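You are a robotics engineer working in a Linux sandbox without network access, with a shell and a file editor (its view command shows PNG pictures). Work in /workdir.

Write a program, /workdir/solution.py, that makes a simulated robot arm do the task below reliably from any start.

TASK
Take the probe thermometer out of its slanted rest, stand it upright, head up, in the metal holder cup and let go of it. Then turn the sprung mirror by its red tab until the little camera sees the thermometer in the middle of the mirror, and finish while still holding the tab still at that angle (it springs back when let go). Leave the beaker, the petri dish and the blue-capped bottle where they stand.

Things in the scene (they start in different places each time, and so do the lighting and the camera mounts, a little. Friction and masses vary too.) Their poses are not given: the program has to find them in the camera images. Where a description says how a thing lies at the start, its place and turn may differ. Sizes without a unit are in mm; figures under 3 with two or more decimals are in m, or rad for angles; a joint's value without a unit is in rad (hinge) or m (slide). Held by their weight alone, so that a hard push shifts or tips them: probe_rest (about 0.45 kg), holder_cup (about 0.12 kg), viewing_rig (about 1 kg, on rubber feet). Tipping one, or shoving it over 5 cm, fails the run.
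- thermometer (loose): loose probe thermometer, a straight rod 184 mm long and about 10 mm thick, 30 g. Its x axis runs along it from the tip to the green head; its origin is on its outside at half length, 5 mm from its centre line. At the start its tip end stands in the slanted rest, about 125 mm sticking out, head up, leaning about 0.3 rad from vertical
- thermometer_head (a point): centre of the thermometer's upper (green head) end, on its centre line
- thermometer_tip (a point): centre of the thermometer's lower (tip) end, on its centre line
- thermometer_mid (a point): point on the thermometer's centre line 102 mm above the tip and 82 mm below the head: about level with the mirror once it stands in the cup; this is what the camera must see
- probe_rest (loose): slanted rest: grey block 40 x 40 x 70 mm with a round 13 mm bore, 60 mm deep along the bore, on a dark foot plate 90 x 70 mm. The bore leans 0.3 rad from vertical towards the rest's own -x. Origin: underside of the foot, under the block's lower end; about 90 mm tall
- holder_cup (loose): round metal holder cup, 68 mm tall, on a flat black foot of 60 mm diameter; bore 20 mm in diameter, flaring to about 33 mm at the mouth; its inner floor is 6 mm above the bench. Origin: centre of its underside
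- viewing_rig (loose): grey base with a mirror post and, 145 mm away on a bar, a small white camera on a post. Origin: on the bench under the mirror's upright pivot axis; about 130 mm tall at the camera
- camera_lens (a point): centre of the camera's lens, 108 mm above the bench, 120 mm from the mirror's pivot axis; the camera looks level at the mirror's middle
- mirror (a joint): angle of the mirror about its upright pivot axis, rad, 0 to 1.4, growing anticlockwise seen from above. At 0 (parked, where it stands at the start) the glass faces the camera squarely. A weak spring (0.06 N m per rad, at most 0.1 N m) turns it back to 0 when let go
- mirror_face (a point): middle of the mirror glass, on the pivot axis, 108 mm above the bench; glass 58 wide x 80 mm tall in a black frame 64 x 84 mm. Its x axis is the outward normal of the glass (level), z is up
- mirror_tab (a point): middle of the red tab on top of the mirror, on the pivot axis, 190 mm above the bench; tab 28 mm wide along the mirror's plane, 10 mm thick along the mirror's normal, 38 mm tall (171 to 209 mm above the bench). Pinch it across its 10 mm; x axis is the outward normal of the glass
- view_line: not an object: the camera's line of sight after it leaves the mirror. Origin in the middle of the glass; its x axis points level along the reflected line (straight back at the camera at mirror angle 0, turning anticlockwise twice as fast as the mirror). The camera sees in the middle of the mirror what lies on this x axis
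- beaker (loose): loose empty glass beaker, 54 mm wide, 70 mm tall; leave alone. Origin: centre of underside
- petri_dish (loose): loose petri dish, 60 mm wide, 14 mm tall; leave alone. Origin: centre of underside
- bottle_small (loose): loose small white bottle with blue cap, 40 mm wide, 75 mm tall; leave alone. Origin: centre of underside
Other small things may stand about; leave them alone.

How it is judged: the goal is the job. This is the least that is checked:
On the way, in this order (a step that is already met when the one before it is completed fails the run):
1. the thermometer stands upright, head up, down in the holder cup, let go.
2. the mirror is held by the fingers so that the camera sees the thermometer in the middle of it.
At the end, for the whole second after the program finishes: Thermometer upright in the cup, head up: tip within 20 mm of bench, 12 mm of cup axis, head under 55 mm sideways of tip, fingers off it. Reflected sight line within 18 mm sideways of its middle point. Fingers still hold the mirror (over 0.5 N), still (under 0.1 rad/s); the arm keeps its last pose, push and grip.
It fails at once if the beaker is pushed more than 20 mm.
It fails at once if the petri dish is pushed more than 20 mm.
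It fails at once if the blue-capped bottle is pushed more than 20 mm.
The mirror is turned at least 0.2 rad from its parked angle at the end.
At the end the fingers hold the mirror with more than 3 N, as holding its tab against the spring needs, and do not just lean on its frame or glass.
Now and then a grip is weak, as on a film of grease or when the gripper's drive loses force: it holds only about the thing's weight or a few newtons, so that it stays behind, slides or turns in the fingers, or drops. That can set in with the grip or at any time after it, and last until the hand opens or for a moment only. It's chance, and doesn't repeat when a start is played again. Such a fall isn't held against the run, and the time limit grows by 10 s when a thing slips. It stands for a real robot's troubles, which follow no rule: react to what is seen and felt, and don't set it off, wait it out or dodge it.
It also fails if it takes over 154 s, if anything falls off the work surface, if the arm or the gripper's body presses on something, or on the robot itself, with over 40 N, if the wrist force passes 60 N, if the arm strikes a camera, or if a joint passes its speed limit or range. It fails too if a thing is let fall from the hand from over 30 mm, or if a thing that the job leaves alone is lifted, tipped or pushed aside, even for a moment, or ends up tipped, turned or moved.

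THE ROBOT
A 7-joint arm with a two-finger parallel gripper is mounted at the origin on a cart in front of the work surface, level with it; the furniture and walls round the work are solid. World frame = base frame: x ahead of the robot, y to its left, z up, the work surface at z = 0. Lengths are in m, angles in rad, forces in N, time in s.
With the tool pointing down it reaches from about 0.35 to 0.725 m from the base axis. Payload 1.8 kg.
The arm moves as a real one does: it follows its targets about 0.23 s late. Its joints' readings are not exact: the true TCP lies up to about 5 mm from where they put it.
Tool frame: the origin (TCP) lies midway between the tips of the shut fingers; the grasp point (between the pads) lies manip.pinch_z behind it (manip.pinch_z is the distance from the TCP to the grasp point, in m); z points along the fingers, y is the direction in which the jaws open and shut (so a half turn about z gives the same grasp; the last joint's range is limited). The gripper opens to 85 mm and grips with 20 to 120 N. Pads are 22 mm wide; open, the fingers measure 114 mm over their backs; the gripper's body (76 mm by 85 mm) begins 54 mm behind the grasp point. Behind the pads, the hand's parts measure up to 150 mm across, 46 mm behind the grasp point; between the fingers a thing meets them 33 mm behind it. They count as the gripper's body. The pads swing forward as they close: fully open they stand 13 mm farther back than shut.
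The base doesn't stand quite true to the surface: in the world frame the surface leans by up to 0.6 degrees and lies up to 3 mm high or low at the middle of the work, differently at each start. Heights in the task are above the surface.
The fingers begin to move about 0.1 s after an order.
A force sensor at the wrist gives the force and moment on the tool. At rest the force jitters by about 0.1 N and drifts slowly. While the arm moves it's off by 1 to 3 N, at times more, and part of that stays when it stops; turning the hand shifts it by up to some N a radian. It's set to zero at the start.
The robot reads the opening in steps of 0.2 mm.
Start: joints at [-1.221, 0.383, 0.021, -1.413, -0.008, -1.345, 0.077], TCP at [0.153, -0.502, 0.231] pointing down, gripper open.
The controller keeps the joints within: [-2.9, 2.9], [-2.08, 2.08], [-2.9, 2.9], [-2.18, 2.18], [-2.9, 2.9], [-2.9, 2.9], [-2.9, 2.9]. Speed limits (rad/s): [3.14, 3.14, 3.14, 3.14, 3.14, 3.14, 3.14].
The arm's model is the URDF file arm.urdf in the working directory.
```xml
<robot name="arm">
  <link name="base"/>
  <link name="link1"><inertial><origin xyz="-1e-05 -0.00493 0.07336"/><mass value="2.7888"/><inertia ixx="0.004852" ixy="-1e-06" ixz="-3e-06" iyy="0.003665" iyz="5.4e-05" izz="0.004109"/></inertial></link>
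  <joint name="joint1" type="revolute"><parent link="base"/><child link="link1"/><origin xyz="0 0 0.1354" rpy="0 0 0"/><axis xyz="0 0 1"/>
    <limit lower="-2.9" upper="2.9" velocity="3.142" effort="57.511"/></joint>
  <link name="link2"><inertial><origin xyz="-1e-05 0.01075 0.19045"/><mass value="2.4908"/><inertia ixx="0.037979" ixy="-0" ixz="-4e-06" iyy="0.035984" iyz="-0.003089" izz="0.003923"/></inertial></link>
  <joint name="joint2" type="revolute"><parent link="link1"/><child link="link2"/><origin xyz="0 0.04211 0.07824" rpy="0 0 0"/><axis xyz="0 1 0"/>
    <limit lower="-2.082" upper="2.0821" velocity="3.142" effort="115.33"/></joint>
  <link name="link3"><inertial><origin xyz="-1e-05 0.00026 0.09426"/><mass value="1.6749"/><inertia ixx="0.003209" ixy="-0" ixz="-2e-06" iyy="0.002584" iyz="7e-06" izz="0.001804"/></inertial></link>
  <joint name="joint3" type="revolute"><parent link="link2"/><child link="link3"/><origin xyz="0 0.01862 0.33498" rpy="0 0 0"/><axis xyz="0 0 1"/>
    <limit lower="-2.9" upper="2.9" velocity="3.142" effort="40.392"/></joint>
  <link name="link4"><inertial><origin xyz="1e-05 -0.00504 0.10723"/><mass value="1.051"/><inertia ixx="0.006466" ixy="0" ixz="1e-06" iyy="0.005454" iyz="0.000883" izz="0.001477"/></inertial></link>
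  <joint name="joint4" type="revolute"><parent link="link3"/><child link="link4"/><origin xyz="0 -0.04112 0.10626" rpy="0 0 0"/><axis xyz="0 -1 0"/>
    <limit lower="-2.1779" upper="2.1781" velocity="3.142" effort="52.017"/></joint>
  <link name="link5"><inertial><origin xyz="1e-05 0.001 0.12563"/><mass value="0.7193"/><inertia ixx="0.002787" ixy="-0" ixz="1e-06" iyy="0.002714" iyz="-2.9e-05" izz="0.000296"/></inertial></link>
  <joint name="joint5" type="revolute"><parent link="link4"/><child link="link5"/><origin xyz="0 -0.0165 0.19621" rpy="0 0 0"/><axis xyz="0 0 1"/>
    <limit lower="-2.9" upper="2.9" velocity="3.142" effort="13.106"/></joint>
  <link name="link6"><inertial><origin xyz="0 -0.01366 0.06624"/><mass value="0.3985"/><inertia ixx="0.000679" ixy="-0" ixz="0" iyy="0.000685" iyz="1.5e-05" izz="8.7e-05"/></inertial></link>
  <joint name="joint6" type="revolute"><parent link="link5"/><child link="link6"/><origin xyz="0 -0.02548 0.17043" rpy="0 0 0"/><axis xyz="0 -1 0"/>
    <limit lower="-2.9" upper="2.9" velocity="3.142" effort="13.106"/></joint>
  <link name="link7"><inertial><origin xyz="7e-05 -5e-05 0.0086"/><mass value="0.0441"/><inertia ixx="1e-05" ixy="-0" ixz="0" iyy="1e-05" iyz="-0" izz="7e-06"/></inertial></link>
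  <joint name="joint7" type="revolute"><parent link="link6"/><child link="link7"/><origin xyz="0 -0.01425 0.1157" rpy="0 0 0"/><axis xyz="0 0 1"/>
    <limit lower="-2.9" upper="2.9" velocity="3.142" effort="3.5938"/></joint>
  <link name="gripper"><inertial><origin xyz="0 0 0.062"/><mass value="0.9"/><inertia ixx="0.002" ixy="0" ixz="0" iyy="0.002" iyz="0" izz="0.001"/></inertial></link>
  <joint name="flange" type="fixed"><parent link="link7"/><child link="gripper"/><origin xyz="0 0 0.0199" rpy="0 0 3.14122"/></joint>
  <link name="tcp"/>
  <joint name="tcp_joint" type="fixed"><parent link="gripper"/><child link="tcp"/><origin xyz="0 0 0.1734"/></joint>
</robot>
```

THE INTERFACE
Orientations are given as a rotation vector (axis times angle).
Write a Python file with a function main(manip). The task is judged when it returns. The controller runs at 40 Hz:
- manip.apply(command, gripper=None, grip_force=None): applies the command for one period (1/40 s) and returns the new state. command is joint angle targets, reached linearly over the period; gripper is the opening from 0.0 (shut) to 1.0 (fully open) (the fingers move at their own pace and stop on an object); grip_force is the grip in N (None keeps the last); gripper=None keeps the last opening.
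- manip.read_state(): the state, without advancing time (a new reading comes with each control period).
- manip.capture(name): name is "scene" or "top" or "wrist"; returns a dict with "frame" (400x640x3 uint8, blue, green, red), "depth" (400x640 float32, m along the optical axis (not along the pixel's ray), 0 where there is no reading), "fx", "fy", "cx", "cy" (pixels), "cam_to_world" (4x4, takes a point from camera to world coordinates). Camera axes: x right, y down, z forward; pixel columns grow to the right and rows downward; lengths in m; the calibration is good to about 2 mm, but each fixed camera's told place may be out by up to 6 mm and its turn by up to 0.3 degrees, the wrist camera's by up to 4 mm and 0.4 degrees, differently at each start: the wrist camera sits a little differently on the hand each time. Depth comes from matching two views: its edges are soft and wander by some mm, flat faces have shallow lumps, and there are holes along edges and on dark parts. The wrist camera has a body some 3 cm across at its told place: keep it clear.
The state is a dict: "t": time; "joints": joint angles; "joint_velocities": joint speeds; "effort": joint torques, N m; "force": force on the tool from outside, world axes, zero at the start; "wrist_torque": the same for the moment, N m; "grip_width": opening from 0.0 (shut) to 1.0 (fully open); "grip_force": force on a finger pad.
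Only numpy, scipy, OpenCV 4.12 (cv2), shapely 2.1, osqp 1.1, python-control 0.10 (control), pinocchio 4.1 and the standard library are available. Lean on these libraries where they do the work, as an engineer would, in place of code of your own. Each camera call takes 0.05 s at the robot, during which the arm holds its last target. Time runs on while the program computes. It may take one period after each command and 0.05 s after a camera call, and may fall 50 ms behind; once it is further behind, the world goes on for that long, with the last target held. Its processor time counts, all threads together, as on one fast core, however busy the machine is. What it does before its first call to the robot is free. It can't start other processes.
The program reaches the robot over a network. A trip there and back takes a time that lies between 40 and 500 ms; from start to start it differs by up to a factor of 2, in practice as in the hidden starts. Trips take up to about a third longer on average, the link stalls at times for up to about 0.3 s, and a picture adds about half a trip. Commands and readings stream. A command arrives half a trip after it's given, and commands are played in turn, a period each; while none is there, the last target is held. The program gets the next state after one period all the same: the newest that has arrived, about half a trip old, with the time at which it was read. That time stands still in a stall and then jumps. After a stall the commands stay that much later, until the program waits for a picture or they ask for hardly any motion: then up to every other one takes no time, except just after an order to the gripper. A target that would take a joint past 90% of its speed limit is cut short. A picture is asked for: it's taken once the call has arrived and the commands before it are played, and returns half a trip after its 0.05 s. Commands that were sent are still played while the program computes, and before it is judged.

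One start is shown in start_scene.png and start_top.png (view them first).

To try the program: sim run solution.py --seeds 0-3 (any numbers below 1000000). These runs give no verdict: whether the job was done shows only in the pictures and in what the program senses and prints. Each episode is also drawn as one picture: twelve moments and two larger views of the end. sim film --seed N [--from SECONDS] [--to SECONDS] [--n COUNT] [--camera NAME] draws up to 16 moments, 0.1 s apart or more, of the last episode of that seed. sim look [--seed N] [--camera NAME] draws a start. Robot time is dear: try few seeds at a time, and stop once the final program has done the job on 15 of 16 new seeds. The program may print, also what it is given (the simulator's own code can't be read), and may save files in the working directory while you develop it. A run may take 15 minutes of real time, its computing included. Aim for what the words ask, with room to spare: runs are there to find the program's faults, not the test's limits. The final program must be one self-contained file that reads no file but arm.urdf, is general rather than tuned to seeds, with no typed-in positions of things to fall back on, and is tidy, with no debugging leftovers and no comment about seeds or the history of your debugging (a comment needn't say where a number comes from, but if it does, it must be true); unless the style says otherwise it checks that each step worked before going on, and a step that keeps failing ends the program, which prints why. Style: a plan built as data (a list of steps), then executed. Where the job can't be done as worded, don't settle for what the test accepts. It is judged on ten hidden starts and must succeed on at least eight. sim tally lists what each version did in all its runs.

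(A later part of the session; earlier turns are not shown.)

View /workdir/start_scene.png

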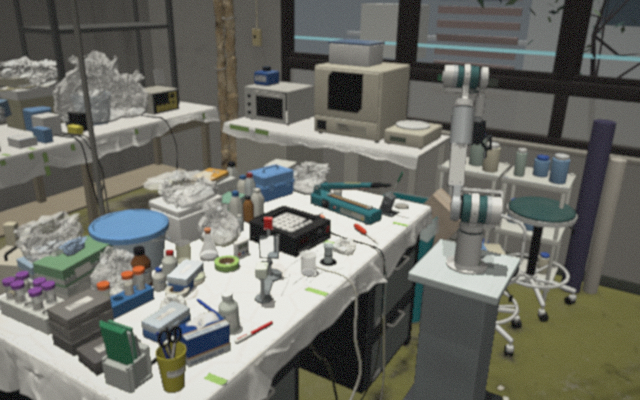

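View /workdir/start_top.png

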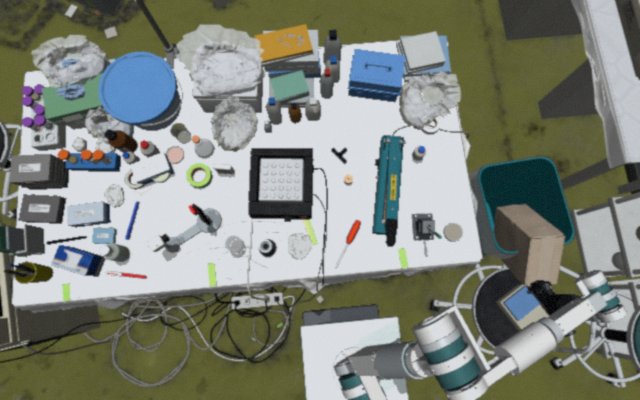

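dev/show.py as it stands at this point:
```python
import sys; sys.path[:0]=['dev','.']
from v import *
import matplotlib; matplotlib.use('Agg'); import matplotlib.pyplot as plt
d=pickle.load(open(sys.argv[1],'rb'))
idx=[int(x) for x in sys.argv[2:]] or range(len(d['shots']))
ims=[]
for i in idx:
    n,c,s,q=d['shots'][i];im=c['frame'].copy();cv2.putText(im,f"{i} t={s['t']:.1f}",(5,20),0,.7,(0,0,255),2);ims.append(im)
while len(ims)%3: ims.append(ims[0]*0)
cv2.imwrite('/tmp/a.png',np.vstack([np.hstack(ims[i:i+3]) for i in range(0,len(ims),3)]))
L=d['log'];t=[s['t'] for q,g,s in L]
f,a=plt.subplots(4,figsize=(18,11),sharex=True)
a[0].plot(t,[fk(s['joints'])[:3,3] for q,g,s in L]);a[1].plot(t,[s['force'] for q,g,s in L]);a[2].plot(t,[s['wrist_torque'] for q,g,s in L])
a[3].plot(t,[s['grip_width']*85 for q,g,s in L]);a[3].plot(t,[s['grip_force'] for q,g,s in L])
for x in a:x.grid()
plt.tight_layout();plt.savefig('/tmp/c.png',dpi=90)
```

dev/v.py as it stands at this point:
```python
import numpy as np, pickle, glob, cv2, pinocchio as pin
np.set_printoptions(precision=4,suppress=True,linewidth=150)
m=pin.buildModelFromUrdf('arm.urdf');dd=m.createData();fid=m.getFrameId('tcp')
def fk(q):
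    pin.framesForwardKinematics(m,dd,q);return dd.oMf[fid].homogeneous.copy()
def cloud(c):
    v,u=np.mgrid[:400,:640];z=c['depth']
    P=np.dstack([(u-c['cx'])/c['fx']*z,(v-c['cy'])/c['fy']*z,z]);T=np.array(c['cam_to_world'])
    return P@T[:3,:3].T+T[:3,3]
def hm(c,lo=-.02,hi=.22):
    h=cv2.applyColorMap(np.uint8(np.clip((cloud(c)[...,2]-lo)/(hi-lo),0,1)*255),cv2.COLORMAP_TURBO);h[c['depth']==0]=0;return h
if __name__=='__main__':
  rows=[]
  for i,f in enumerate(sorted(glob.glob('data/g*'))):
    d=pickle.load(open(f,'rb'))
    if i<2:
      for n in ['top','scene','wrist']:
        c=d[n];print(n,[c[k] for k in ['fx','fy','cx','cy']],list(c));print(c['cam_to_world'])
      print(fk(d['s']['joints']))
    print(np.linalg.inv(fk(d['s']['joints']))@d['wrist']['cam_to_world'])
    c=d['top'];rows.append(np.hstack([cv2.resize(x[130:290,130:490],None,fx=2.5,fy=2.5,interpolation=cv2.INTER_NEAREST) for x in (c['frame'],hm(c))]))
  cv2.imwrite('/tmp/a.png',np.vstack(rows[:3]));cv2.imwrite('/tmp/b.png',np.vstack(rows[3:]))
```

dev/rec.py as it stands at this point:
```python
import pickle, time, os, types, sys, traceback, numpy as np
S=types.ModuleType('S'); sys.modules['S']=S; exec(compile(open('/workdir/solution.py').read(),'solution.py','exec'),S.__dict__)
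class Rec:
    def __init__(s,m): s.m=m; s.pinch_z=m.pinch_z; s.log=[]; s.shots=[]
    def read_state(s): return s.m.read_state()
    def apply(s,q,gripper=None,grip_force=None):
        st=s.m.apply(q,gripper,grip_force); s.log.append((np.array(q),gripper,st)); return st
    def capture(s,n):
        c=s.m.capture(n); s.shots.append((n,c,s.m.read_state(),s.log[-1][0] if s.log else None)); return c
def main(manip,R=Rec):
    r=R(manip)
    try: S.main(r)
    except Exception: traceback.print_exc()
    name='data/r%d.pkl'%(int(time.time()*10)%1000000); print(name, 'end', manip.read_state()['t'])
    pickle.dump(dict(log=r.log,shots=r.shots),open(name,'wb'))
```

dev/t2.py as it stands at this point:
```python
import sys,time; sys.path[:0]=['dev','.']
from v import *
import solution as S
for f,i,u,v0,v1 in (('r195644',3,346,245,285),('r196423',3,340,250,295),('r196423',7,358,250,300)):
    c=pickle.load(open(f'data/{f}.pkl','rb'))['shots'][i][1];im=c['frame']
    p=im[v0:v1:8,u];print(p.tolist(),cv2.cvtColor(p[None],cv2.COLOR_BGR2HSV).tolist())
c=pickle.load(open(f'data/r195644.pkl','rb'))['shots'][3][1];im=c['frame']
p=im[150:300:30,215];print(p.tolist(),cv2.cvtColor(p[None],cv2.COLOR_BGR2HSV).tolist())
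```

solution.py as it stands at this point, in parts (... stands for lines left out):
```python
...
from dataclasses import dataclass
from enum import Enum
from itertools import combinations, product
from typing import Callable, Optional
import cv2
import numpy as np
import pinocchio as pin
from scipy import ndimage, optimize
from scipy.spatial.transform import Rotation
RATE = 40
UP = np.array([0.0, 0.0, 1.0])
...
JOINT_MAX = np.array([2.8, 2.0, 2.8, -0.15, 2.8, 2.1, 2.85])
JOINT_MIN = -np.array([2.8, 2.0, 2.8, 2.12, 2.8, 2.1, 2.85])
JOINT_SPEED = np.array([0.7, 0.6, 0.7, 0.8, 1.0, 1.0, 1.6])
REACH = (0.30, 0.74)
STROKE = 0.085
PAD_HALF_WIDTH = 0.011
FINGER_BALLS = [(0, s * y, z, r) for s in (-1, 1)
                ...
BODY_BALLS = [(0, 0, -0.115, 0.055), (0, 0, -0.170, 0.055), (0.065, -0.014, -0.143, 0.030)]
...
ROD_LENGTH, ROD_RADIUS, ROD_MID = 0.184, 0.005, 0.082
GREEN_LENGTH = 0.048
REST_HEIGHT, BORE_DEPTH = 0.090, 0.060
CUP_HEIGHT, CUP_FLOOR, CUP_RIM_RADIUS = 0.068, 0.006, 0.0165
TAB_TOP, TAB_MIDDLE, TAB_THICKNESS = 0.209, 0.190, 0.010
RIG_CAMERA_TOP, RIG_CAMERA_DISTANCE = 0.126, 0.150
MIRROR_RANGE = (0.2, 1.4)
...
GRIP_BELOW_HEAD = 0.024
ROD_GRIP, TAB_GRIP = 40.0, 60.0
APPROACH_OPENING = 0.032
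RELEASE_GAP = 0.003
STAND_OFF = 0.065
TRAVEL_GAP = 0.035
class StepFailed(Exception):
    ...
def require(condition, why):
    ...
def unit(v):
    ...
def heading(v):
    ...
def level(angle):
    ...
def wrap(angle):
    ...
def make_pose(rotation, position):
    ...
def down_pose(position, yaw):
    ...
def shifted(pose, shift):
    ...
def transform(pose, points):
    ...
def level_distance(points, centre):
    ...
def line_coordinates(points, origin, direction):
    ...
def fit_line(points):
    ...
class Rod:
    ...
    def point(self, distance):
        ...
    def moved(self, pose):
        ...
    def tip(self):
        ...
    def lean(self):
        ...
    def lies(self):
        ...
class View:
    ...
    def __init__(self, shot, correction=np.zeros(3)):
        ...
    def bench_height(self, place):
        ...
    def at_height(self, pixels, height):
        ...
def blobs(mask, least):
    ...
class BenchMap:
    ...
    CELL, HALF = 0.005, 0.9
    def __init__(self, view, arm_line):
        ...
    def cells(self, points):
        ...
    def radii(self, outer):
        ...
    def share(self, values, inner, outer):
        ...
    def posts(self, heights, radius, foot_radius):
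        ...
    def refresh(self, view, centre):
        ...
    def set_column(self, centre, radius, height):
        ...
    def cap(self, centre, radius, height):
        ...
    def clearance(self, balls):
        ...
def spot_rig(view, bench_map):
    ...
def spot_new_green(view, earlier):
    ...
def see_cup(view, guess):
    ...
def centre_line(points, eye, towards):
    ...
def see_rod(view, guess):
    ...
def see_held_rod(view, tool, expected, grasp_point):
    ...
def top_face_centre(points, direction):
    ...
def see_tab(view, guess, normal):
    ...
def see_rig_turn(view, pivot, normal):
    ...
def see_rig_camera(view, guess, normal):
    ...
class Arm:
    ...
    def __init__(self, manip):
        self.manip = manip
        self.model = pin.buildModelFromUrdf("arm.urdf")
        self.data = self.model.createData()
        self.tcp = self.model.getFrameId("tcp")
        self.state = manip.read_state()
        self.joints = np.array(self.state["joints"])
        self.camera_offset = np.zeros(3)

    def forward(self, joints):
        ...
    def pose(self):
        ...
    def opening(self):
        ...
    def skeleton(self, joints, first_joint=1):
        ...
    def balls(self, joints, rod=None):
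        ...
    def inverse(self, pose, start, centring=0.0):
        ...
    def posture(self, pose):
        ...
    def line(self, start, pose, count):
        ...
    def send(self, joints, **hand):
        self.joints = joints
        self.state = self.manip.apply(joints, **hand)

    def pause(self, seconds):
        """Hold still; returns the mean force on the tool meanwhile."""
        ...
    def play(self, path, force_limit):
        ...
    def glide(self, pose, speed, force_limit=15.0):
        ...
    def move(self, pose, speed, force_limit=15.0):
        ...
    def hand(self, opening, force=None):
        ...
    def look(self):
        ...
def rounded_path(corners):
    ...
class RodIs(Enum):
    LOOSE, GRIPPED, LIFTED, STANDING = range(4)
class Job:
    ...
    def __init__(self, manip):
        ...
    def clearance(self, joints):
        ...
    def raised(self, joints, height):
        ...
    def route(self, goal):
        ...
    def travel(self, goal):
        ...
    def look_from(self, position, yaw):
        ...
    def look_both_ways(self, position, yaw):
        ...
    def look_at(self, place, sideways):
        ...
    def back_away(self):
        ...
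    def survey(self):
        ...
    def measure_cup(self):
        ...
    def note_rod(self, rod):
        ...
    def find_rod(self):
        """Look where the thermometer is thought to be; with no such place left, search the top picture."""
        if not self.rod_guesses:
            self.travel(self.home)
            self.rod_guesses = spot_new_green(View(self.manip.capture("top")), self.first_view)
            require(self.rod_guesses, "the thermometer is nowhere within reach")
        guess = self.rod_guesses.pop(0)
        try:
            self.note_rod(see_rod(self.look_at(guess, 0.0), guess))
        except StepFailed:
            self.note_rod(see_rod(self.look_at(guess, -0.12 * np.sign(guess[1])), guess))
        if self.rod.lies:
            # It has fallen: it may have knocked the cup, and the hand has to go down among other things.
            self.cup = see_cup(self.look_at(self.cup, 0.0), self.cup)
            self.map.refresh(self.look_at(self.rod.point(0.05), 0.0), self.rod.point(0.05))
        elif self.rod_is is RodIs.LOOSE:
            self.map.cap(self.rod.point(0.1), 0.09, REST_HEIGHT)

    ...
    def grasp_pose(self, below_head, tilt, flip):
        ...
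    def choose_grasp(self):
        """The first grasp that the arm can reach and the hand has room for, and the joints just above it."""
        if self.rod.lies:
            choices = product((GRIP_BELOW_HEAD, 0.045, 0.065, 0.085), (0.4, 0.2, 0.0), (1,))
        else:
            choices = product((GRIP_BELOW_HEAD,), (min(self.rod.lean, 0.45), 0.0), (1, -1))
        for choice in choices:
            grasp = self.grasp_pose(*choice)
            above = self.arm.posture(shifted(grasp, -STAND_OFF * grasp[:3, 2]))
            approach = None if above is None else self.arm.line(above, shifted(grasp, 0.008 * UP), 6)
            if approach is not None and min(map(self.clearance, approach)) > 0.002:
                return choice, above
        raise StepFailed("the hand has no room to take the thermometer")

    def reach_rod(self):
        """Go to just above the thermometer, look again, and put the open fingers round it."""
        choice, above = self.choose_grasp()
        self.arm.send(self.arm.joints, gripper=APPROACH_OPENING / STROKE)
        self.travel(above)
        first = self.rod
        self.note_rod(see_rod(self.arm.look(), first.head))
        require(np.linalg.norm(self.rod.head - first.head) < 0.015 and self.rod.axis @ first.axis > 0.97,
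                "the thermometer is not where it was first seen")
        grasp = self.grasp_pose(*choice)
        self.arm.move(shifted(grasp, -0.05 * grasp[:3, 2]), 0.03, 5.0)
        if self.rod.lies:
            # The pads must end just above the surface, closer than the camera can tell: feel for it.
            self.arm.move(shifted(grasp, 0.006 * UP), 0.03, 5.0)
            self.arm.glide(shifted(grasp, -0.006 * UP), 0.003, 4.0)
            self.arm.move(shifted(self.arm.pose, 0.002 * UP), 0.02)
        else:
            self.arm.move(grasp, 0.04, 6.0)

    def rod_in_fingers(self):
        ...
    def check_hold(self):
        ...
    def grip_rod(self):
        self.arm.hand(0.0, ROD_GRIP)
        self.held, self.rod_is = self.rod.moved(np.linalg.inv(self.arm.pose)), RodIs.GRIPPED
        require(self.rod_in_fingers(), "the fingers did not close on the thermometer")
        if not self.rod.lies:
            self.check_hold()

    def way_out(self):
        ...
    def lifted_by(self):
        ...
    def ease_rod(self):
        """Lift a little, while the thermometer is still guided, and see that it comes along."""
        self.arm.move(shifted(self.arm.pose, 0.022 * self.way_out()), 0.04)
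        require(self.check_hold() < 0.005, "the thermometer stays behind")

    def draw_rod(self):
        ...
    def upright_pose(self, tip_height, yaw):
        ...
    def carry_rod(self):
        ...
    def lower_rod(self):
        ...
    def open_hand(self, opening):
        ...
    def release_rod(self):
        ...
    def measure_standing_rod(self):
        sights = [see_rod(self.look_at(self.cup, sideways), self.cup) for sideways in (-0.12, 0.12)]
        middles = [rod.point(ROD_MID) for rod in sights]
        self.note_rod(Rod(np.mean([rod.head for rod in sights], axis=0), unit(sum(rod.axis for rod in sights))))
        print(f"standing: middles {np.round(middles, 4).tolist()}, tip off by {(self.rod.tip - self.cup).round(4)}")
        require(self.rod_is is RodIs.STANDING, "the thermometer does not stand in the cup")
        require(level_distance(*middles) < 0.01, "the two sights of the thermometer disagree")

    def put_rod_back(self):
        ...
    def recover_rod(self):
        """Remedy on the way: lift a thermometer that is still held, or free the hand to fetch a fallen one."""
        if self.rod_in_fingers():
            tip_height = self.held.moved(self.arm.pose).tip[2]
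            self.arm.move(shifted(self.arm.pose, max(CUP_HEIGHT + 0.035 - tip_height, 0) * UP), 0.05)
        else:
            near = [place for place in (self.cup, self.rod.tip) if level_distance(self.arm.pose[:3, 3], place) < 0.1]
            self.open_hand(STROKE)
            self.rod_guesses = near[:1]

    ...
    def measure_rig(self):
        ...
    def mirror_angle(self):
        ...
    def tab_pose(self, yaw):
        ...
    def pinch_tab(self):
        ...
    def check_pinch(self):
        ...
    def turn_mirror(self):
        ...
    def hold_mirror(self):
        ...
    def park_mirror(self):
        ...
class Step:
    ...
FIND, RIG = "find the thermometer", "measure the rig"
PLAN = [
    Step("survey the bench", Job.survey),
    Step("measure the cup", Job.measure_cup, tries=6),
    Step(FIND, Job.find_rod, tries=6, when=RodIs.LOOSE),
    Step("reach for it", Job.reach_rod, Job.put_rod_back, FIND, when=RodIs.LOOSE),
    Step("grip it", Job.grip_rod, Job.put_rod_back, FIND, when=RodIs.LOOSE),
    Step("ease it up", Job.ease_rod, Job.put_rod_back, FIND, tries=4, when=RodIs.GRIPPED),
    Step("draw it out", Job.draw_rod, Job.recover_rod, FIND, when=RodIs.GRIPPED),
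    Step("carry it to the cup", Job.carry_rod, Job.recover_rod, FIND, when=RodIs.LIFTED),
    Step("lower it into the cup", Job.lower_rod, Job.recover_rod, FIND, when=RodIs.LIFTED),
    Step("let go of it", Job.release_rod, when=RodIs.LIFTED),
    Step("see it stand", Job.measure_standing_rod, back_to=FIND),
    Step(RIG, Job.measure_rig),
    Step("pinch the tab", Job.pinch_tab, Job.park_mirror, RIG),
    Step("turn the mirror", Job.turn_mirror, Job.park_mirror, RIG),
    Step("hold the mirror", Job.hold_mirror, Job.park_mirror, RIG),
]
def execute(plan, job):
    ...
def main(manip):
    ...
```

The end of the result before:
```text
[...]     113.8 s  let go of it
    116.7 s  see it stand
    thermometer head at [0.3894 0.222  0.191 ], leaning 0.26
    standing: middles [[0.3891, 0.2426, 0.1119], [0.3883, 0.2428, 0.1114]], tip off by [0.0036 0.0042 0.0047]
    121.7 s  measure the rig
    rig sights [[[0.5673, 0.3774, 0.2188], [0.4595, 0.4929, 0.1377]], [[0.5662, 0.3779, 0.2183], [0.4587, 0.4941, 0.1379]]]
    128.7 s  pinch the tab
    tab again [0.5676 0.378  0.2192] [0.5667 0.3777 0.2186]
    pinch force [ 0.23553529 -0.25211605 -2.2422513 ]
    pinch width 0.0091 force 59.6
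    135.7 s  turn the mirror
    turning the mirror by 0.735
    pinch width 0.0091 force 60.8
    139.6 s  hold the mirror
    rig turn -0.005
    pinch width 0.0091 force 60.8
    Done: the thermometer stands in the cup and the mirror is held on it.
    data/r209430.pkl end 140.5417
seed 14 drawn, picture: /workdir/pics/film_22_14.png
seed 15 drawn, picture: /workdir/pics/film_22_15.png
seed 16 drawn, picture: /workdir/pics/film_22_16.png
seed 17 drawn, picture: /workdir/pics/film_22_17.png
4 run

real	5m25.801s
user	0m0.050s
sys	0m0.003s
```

```bash
cd /workdir; python3 dev/show.py data/r207834.pkl 10 11 13; cp /tmp/a.png /tmp/b1.png;  python3 dev/show.py data/r207699.pkl 10 11 13; cp /tmp/a.png /tmp/b2.png; python3 dev/show.py data/r209430.pkl 13 14 16 17 18 19; python3 -c "
import cv2,numpy as np
cv2.imwrite('/tmp/a.png',np.vstack([cv2.imread(f'/tmp/{n}.png') for n in ('b1','b2','a')]))"
```

View /tmp/a.png

View /tmp/c.png

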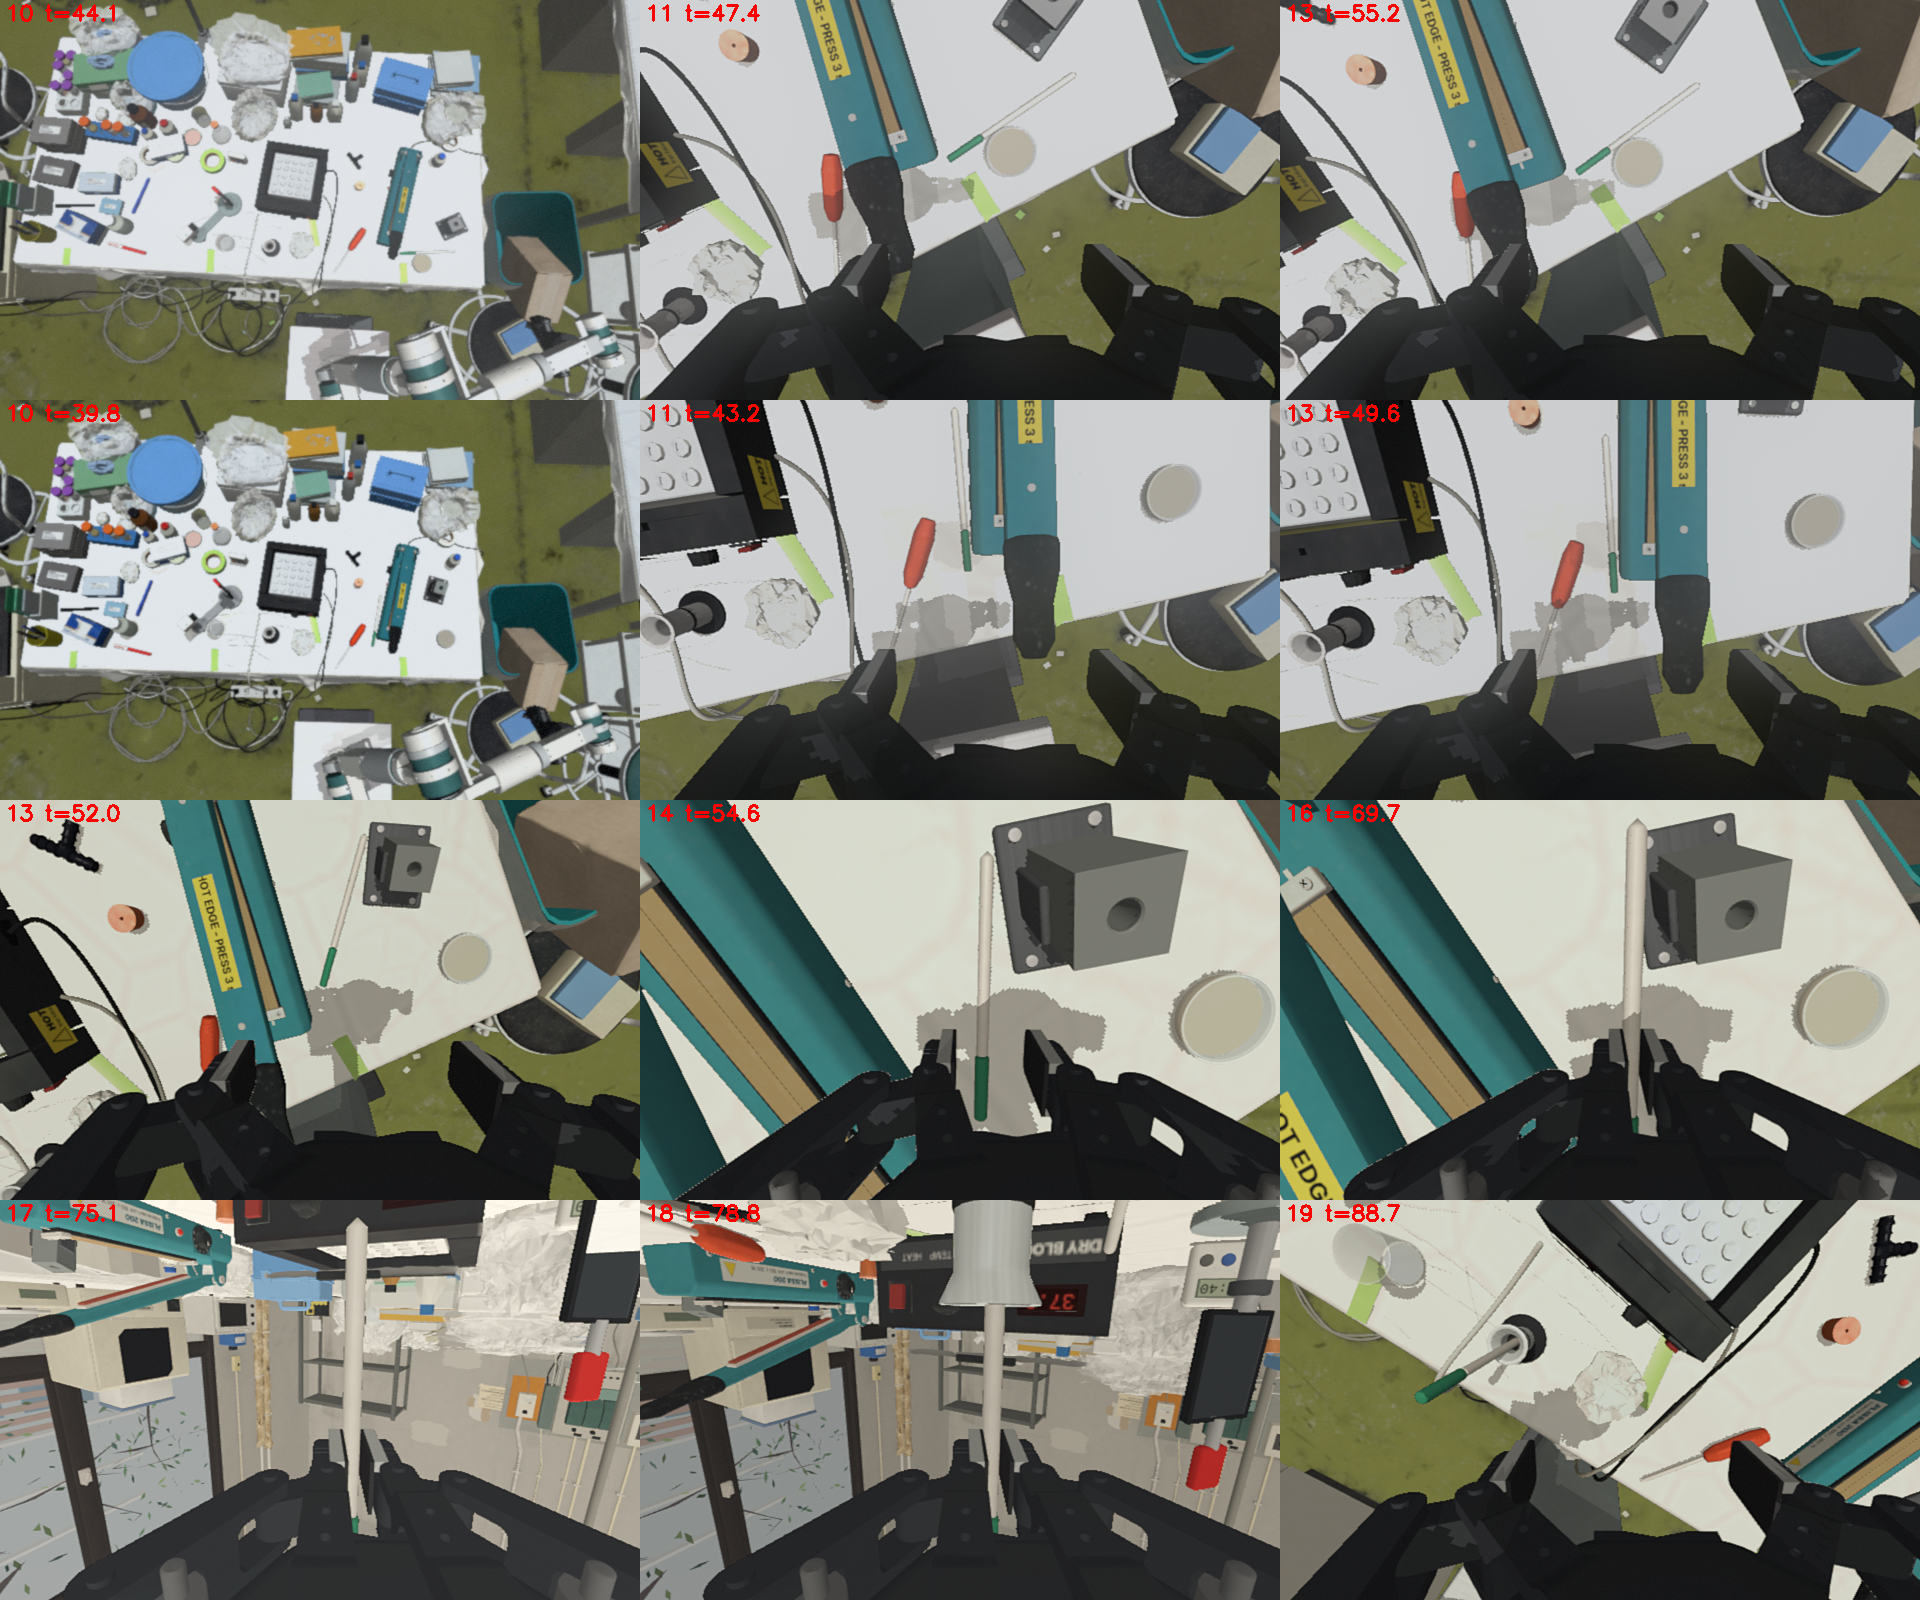

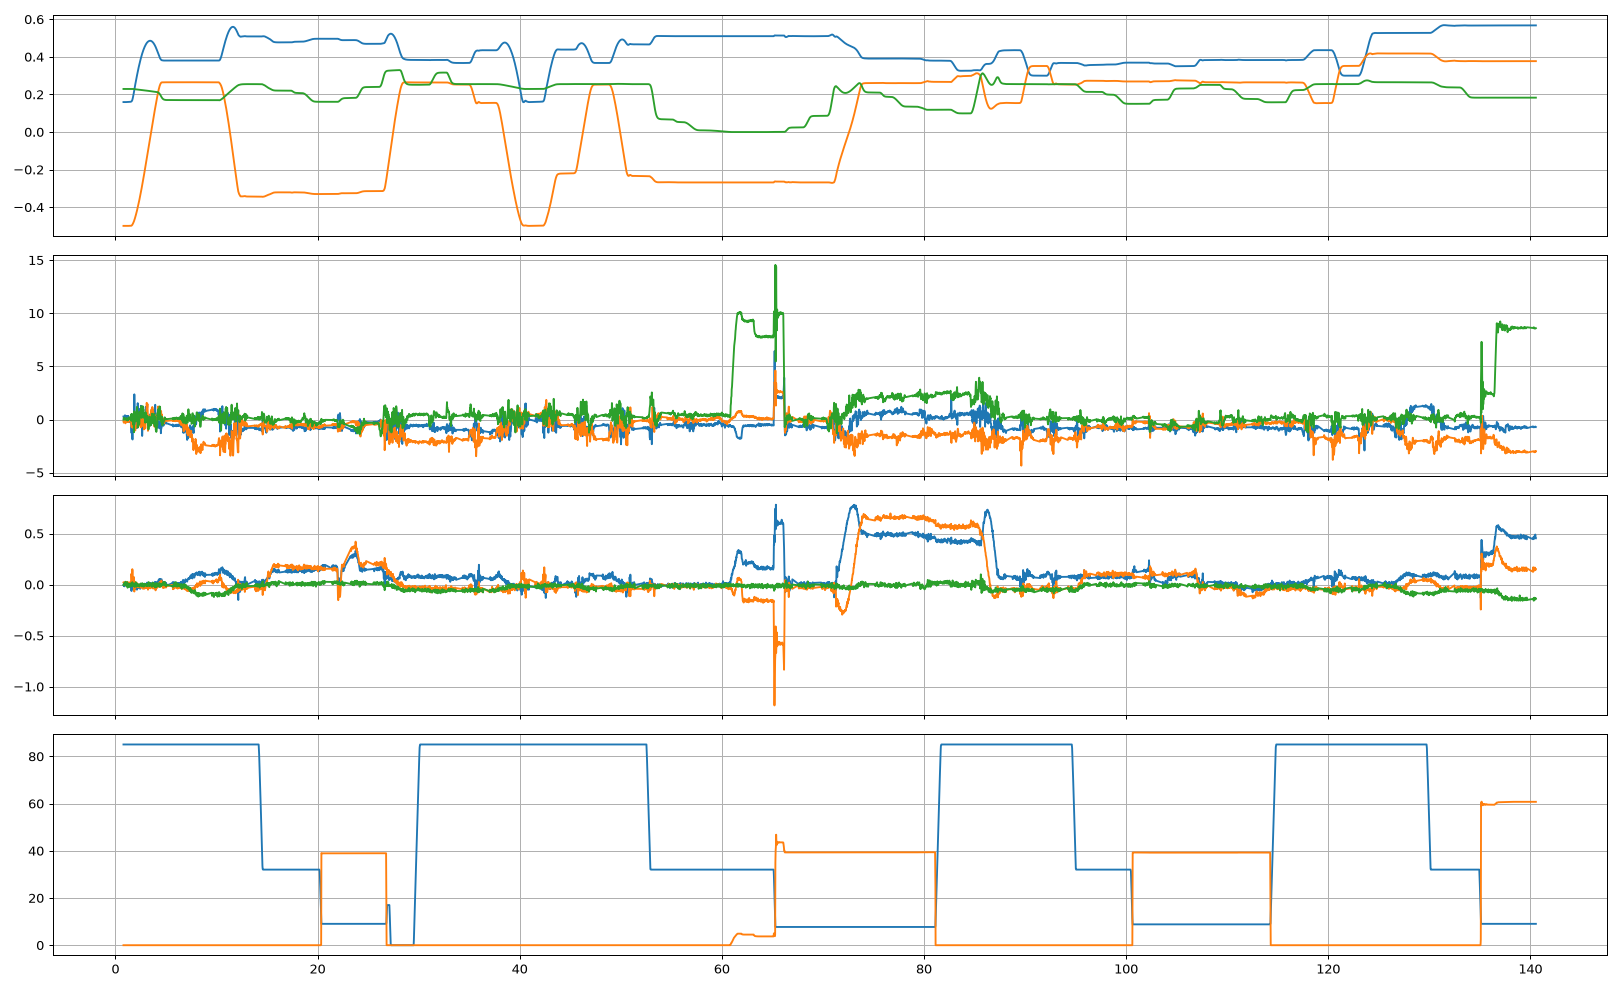

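```bash
cd /workdir; python3 - <<'E'
exec(open('dev/ed.py').read())
rep('''        self.check_hold()
        self.arm.glide(self.upright_pose(CUP_FLOOR + RELEASE_GAP, self.cup_yaw), 0.02, 5.0)
''','''        slid = self.check_hold() if self.arm.pose[2, 3] > CUP_HEIGHT + 0.08 else 0.0   # else the cup hides the stem
        self.arm.glide(shifted(self.arm.pose, (RELEASE_GAP - 0.022 + slid) * UP), 0.02, 5.0)
''')
rep("0.045, 0.065, 0.085)","0.045, 0.065, 0.085, 0.100)")
rep("shifted(self.arm.pose, 0.002 * UP)","shifted(self.arm.pose, 0.003 * UP)")
rep('''            self.cup = see_cup(self.look_at(self.cup, 0.0), self.cup)
''','''            if level_distance(self.rod.head, self.cup) < 0.35:
                self.cup = see_cup(self.look_at(self.cup, 0.0), self.cup)
''')
rep('''        sights = [see_rod(self.look_at(self.cup, sideways), self.cup) for sideways in (-0.12, 0.12)]
''','''        views = [self.look_at(self.cup, sideways) for sideways in (-0.12, 0.12)]
        print("cup again", [(see_cup(view, self.cup) - self.cup).round(4) for view in views])
        self.cup = np.mean([see_cup(view, self.cup) for view in views], axis=0)
        sights = [see_rod(view, self.cup) for view in views]
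''')
rep('''        self.state = self.manip.apply(joints, **hand)
''','''        self.state = self.manip.apply(joints, **hand)
        if self.state["grip_force"] > 1.0:
            self.last_holding = np.array(self.state["joints"])
''')
rep("        self.camera_offset = np.zeros(3)\n","        self.last_holding = self.joints     # where the fingers last pressed on something\n        self.camera_offset = np.zeros(3)\n")
rep('''            near = [place for place in (self.cup, self.rod.tip) if level_distance(self.arm.pose[:3, 3], place) < 0.1]
''','''            lost_at = self.arm.forward(self.arm.last_holding)[:3, 3]
            near = [place for place in (self.cup, self.rod.head) if level_distance(lost_at, place) < 0.05]
''')
save()
E
cat > dev/t4.py <<'E'
import sys,time; sys.path[:0]=['dev','.']
from v import *
import solution as S
for f,cup in (('r200298',[.4081,.2326,0]),('r200468',[.4578,.265,0]),('r200463',[.3619,.2403,0]),('r200430',[.4416,.2773,0]),('r202563',[.4119,.1395,0]),('r202585',[.3657,.2294,0])):
    d=pickle.load(open(f'data/{f}.pkl','rb'))
    for i in (-6,-5):
        try: print(S.see_cup(S.View(d['shots'][i][1]),np.array(cup))-cup)
        except S.StepFailed as e: print(e)
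E
python3 dev/t4.py
```

```bash
cd /workdir; time sim run dev/rec.py --seeds 20-27 > data/o1.txt; grep -E "^seed.*ran|^seed.*stop|peaks|fail|Giving|Done|rig turn|cup again|pinch force|Trace|Error|data/" data/o1.txt | cut -c1-170; grep -o "slid.*" data/o1.txt | sort | uniq | awk '{print $2,$4,$6}' | sort -n | sed -n '1,2p;$p'
```

```text
[-0.0007 -0.0019  0.0105]
[-0.0011  0.0004  0.0085]
[-0.0018 -0.0002  0.007 ]
[-0.0022  0.002   0.0058]
[-0.0014 -0.0002  0.0046]
[-0.0038  0.0013  0.004 ]
[ 0.0011 -0.0011  0.0042]
[0.0001 0.0001 0.0029]
[ 0.0004 -0.0001  0.0083]
[-0.0011  0.0034  0.0062]
[ 0.0017 -0.0024  0.0085]
[0.0005 0.0005 0.0078]
```

```text
seed 20: ran (63.92 s, 0.84 s of it while the program computed)
  peaks (forces smoothed over 0.04 s; joint_speed as a share of its limit): {'wrist_N': 8.08, 'joint_speed': 0.52}
    cup again [array([-0.0001,  0.0001,  0.0006]), array([-0.0008,  0.0014, -0.0014])]
    pinch force [ 0.13442601  0.65142561 -0.6337983 ]
    rig turn -0.012
    Done: the thermometer stands in the cup and the mirror is held on it.
    data/r211811.pkl end 62.2583
seed 21: ran (76.06 s, 0.76 s of it while the program computed)
  peaks (forces smoothed over 0.04 s; joint_speed as a share of its limit): {'wrist_N': 8.86, 'joint_speed': 0.52}
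    'reach for it' failed: the thermometer is not in view
    cup again [array([ 0.0007, -0.0014,  0.0007]), array([-0.0012,  0.0013,  0.0002])]
    pinch force [ 0.30570938  0.14466586 -2.24556129]
    rig turn -0.013
    Done: the thermometer stands in the cup and the mirror is held on it.
    data/r212160.pkl end 74.3083
seed 22: ran (66.33 s, 0.84 s of it while the program computed)
  peaks (forces smoothed over 0.04 s; joint_speed as a share of its limit): {'wrist_N': 9.45, 'joint_speed': 0.52}
    cup again [array([ 0.0001, -0.0016,  0.0009]), array([ 0.    ,  0.002 , -0.0002])]
    pinch force [-0.25841607  0.12293246 -1.69217619]
    rig turn 0.006
    Done: the thermometer stands in the cup and the mirror is held on it.
    data/r212016.pkl end 64.6083
seed 23: ran (65.23 s, 0.56 s of it while the program computed)
  peaks (forces smoothed over 0.04 s; joint_speed as a share of its limit): {'wrist_N': 11.13, 'joint_speed': 0.52}
    cup again [array([ 0.    , -0.0004,  0.0008]), array([-0.002 ,  0.0006, -0.0002])]
    pinch force [ 0.02533801  0.48673037 -2.4063898 ]
    rig turn 0.004
    Done: the thermometer stands in the cup and the mirror is held on it.
    data/r211717.pkl end 63.525
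seed 24: ran (71.13 s, 0.56 s of it while the program computed)
  peaks (forces smoothed over 0.04 s; joint_speed as a share of its limit): {'wrist_N': 8.7, 'joint_speed': 0.52}
    cup again [array([-0.0003, -0.001 ,  0.0012]), array([-0.0012,  0.0013, -0.0009])]
    pinch force [ 0.06506713  1.55261338 -1.97399772]
    rig turn 0.017
    Done: the thermometer stands in the cup and the mirror is held on it.
    data/r213520.pkl end 69.325
seed 25: ran (83.72 s, 0.78 s of it while the program computed)
  peaks (forces smoothed over 0.04 s; joint_speed as a share of its limit): {'wrist_N': 9.08, 'joint_speed': 0.52}
    'ease it up' failed: the thermometer stays behind
    cup again [array([-0.0004,  0.0001,  0.0012]), array([-0.0009,  0.0024, -0.0013])]
    pinch force [-0.37108008  0.28628592 -1.72763143]
    rig turn -0.020
    Done: the thermometer stands in the cup and the mirror is held on it.
    data/r214112.pkl end 81.9833
seed 26: ran (68.03 s, 0.82 s of it while the program computed)
  peaks (forces smoothed over 0.04 s; joint_speed as a share of its limit): {'wrist_N': 8.41, 'joint_speed': 0.52}
    cup again [array([0.0002, 0.0001, 0.0009]), array([-0.0018,  0.0006, -0.0013])]
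    pinch force [ 0.26003005  1.28379305 -0.734026  ]
    rig turn 0.002
    Done: the thermometer stands in the cup and the mirror is held on it.
    data/r213669.pkl end 66.3167
seed 27: ran (71.26 s, 0.6 s of it while the program computed)
  peaks (forces smoothed over 0.04 s; joint_speed as a share of its limit): {'wrist_N': 8.36, 'joint_speed': 0.52}
    cup again [array([-0.0003, -0.0006, -0.    ]), array([-0.0002,  0.0007, -0.0004])]
    pinch force [ 0.0196265   1.23817328 -1.13212071]
    rig turn 0.002
    Done: the thermometer stands in the cup and the mirror is held on it.
    data/r213880.pkl end 69.4417
-0.0019 0.0091 38.9
-0.0016 0.0091 39.0
0.0211 0.0099 1.4

real	7m12.659s
user	0m0.034s
sys	0m0.004s
```

```bash
cd /workdir; grep -A22 "^seed 25: ran" data/o1.txt | cut -c1-150;grep -A14 "^seed 21: ran" data/o1.txt | cut -c1-150; python3 dev/show.py data/r212160.pkl 3 4 6; cp /tmp/a.png /tmp/b.png; python3 dev/show.py data/r214112.pkl 5 6 7; python3 - <<'E'
import sys; sys.path[:0]=['dev','.']
from v import *
import solution as S
d=pickle.load(open('data/r214112.pkl','rb'))
for q,g,s in d['log'][::4]:
    if 20<s['t']<29: print(round(s['t'],2),round(s['grip_width']*85,1),round(s['grip_force'],1),round(fk(s['joints'])[2,3],4),end=' | ')
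d=pickle.load(open('data/r212160.pkl','rb'));c=d['shots'][4][1];v=S.View(c);im=c['frame'].copy();im[v.green]=(0,255,0)
cv2.imwrite('/tmp/b.png',np.vstack([cv2.imread('/tmp/b.png'),np.hstack([cv2.resize(x[140:300,220:476],(640,400),interpolation=0) for x in (c['frame'],im,hm(c))]),cv2.imread('/tmp/a.png')]))
E
```

View /tmp/b.png

```text
seed 25: ran (83.72 s, 0.78 s of it while the program computed)
  peaks (forces smoothed over 0.04 s; joint_speed as a share of its limit): {'wrist_N': 9.08, 'joint_speed': 0.52}
  printed:
      0.0 s  survey the bench
      0.0 s  measure the cup
    cup at [0.4185 0.1595 0.0041], camera offset [0.0015 0.0035 0.    ]
      9.0 s  find the thermometer
    thermometer head at [ 0.4232 -0.3034  0.2019], leaning 0.37
     12.7 s  reach for it
    thermometer head at [ 0.4233 -0.3037  0.2026], leaning 0.36
     19.6 s  grip it
    held: head [-0.0011  0.001  -0.0436] tip [ 0.0004 -0.0004  0.1404] slid -0.0009 width 0.0102 force 1.4
     21.0 s  ease it up
    held: head [ 0.0001  0.0003 -0.0225] tip [-0.0021 -0.0003  0.1615] slid 0.0211 width 0.0099 force 1.4
    'ease it up' failed: the thermometer stays behind
     27.7 s  find the thermometer
    thermometer head at [ 0.424  -0.3026  0.2019], leaning 0.37
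     29.7 s  reach for it
    thermometer head at [ 0.4234 -0.3026  0.2026], leaning 0.37
     36.5 s  grip it
    held: head [-0.0012  0.0011 -0.0424] tip [ 0.0012 -0.0004  0.1415] slid 0.0002 width 0.0091 force 39.1
     37.5 s  ease it up
    held: head [-0.0021  0.0001 -0.042 ] tip [ 0.0007 -0.0005  0.1419] slid 0.0004 width 0.0091 force 39.1
seed 21: ran (76.06 s, 0.76 s of it while the program computed)
  peaks (forces smoothed over 0.04 s; joint_speed as a share of its limit): {'wrist_N': 8.86, 'joint_speed': 0.52}
  printed:
      0.0 s  survey the bench
      0.0 s  measure the cup
    cup at [0.3998 0.3107 0.0077], camera offset [-0.0014  0.0001  0.    ]
      9.2 s  find the thermometer
    thermometer head at [ 0.5523 -0.3202  0.2052], leaning 0.37
     13.3 s  reach for it
    'reach for it' failed: the thermometer is not in view
     20.5 s  find the thermometer
    thermometer head at [ 0.5521 -0.3187  0.2054], leaning 0.38
     22.7 s  reach for it
    thermometer head at [ 0.5506 -0.3187  0.205 ], leaning 0.37
     29.9 s  grip it
20.09 32.0 0.0 0.1628 | 20.19 25.0 0.0 0.1627 | 20.29 10.2 0.6 0.1627 | 20.39 9.1 38.9 0.1627 | 20.49 9.1 38.9 0.1627 | 20.59 9.9 6.5 0.1627 | 20.69 10.2 1.4 0.1627 | 20.79 10.2 1.4 0.1627 | 20.88 10.2 1.4 0.1627 | 21.66 10.2 1.4 0.1627 | 21.75 10.2 1.4 0.1627 | 21.86 10.2 1.4 0.1627 | 21.96 10.2 1.4 0.1627 | 22.06 10.2 1.4 0.1627 | 22.16 10.2 1.4 0.1627 | 22.26 10.2 1.4 0.1627 | 22.36 10.2 1.2 0.1629 | 22.45 9.9 1.3 0.1658 | 22.55 9.9 1.4 0.1704 | 22.66 9.9 1.4 0.1765 | 22.76 9.9 1.4 0.1801 | 22.86 9.9 1.4 0.1817 | 22.95 9.9 1.4 0.1824 | 23.73 9.7 1.4 0.1833 | 23.83 9.7 1.4 0.1833 | 23.93 9.7 1.4 0.1833 | 24.03 9.7 1.4 0.1833 | 24.12 9.7 1.4 0.1833 | 24.23 9.7 1.4 0.1833 | 24.33 9.7 1.4 0.1833 | 24.43 9.7 1.4 0.1833 | 24.52 9.7 1.4 0.1833 | 24.63 24.3 0.0 0.1833 | 24.73 32.0 0.0 0.1833 | 24.83 32.0 0.0 0.1833 | 24.93 32.0 0.0 0.1833 | 25.03 32.0 0.0 0.1833 | 25.13 32.0 0.0 0.1833 | 25.23 32.0 0.0 0.1833 | 25.33 32.0 0.0 0.1833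 | 25.43 32.0 0.0 0.1833 | 25.53 32.0 0.0 0.1833 | 25.63 32.0 0.0 0.1838 | 25.68 32.0 0.0 0.1847 | 25.82 32.0 0.0 0.1907 | 25.93 32.0 0.0 0.1984 | 26.03 32.0 0.0 0.2066 | 26.13 32.0 0.0 0.2138 | 26.23 32.0 0.0 0.222 | 26.33 32.0 0.0 0.2301 | 26.43 32.0 0.0 0.2365 | 26.53 32.0 0.0 0.2405 | 26.63 32.0 0.0 0.2423 | 26.72 32.0 0.0 0.243 | 26.83 32.0 0.0 0.2434 | 26.93 32.0 0.0 0.2436 | 27.03 32.0 0.0 0.2437 | 27.13 32.0 0.0 0.2437 | 27.23 32.0 0.0 0.2437 | 27.33 39.1 0.0 0.2438 | 27.43 53.7 0.0 0.2438 | 27.53 68.3 0.0 0.2438 | 27.63 81.5 0.0 0.2438 | 27.73 85.1 0.0 0.2438 | 27.82 85.1 0.0 0.2438 | 27.93 85.1 0.0 0.2438 | 28.03 85.1 0.0 0.2438 | 28.13 85.1 0.0 0.2438 | 28.23 85.1 0.0 0.2438 | 28.32 85.1 0.0 0.2438 | 28.43 85.1 0.0 0.2446 | 28.52 85.1 0.0 0.2458 | 28.63 85.1 0.0 0.2456 | 28.73 85.1 0.0 0.246 | 28.83 85.1 0.0 0.2468 | 28.93 85.1 0.0 0.2484 |
```

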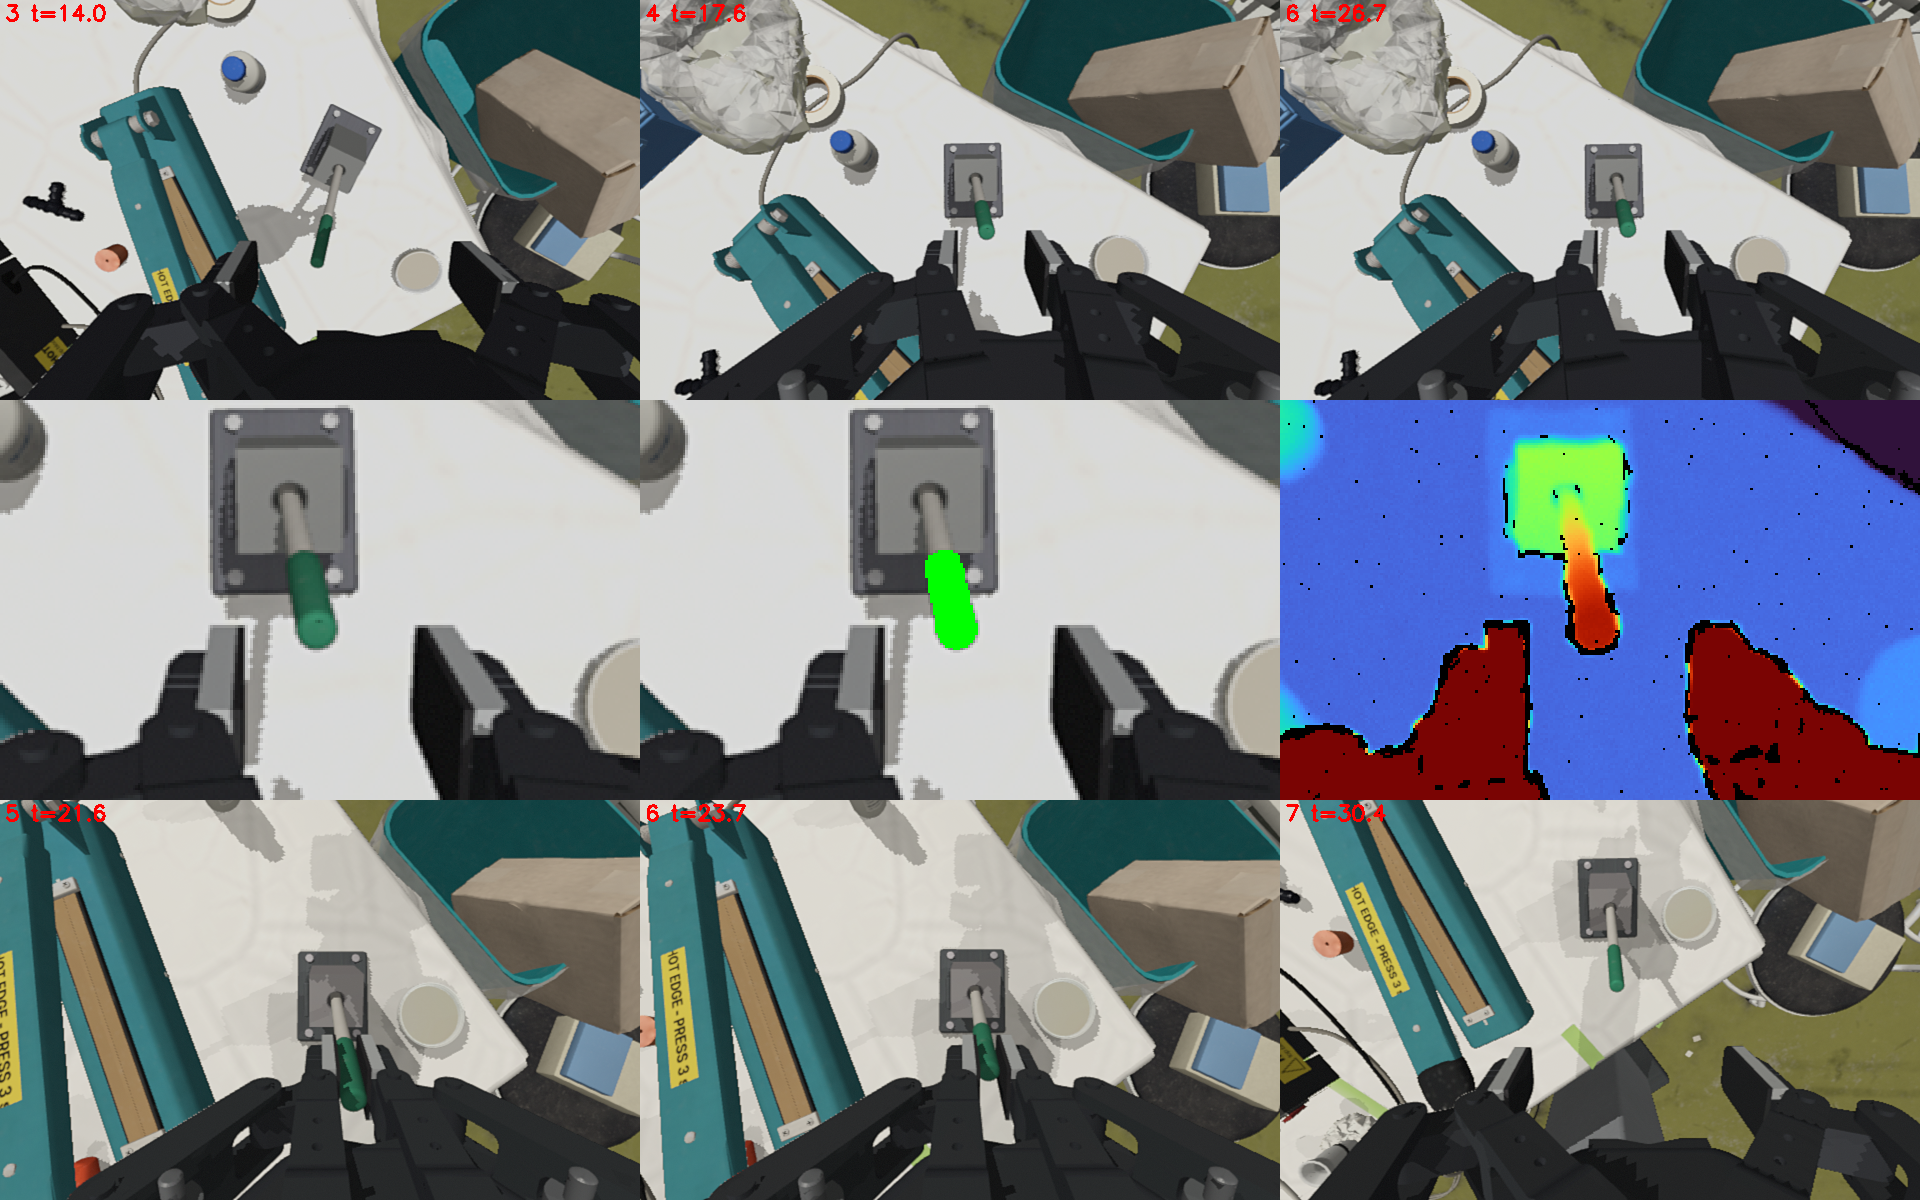

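```bash
cd /workdir; python3 - <<'E'
import sys; sys.path[:0]=['dev','.']
from v import *
import solution as S
from solution import *
d=pickle.load(open('data/r212160.pkl','rb'))
for i in (4,6):
    view=S.View(d['shots'][i][1]);guess=np.array([.5523,-.3202,.2052])
    near = view.valid & (level_distance(view.points, guess) < 0.13)&(view.points[...,2]>.01)&(view.points[...,2]<.225)
    cloud=view.points[near];green=view.points[blobs(view.green&near,15)[0]]
    o,a=fit_line(green);al,aw=line_coordinates(green,o,a);lo,hi=np.percentile(al[aw<.006],[1,99]);print(len(green),a,np.median(aw),lo,hi)
    al,aw=line_coordinates(cloud,o,a);print([np.sum((aw<.006)&(s>.005)&(s<.05)) for s in (al-hi,lo-al)])
E
```

```text
546 [-0.1533  0.2726  0.9498] 0.003381901039352326 -0.0480512843292872 0.017914158664237446
[np.int64(0), np.int64(99)]
511 [-0.2337  0.33    0.9146] 0.002901174999666543 -0.035263460781134 0.016921512881554485
[np.int64(0), np.int64(107)]
```

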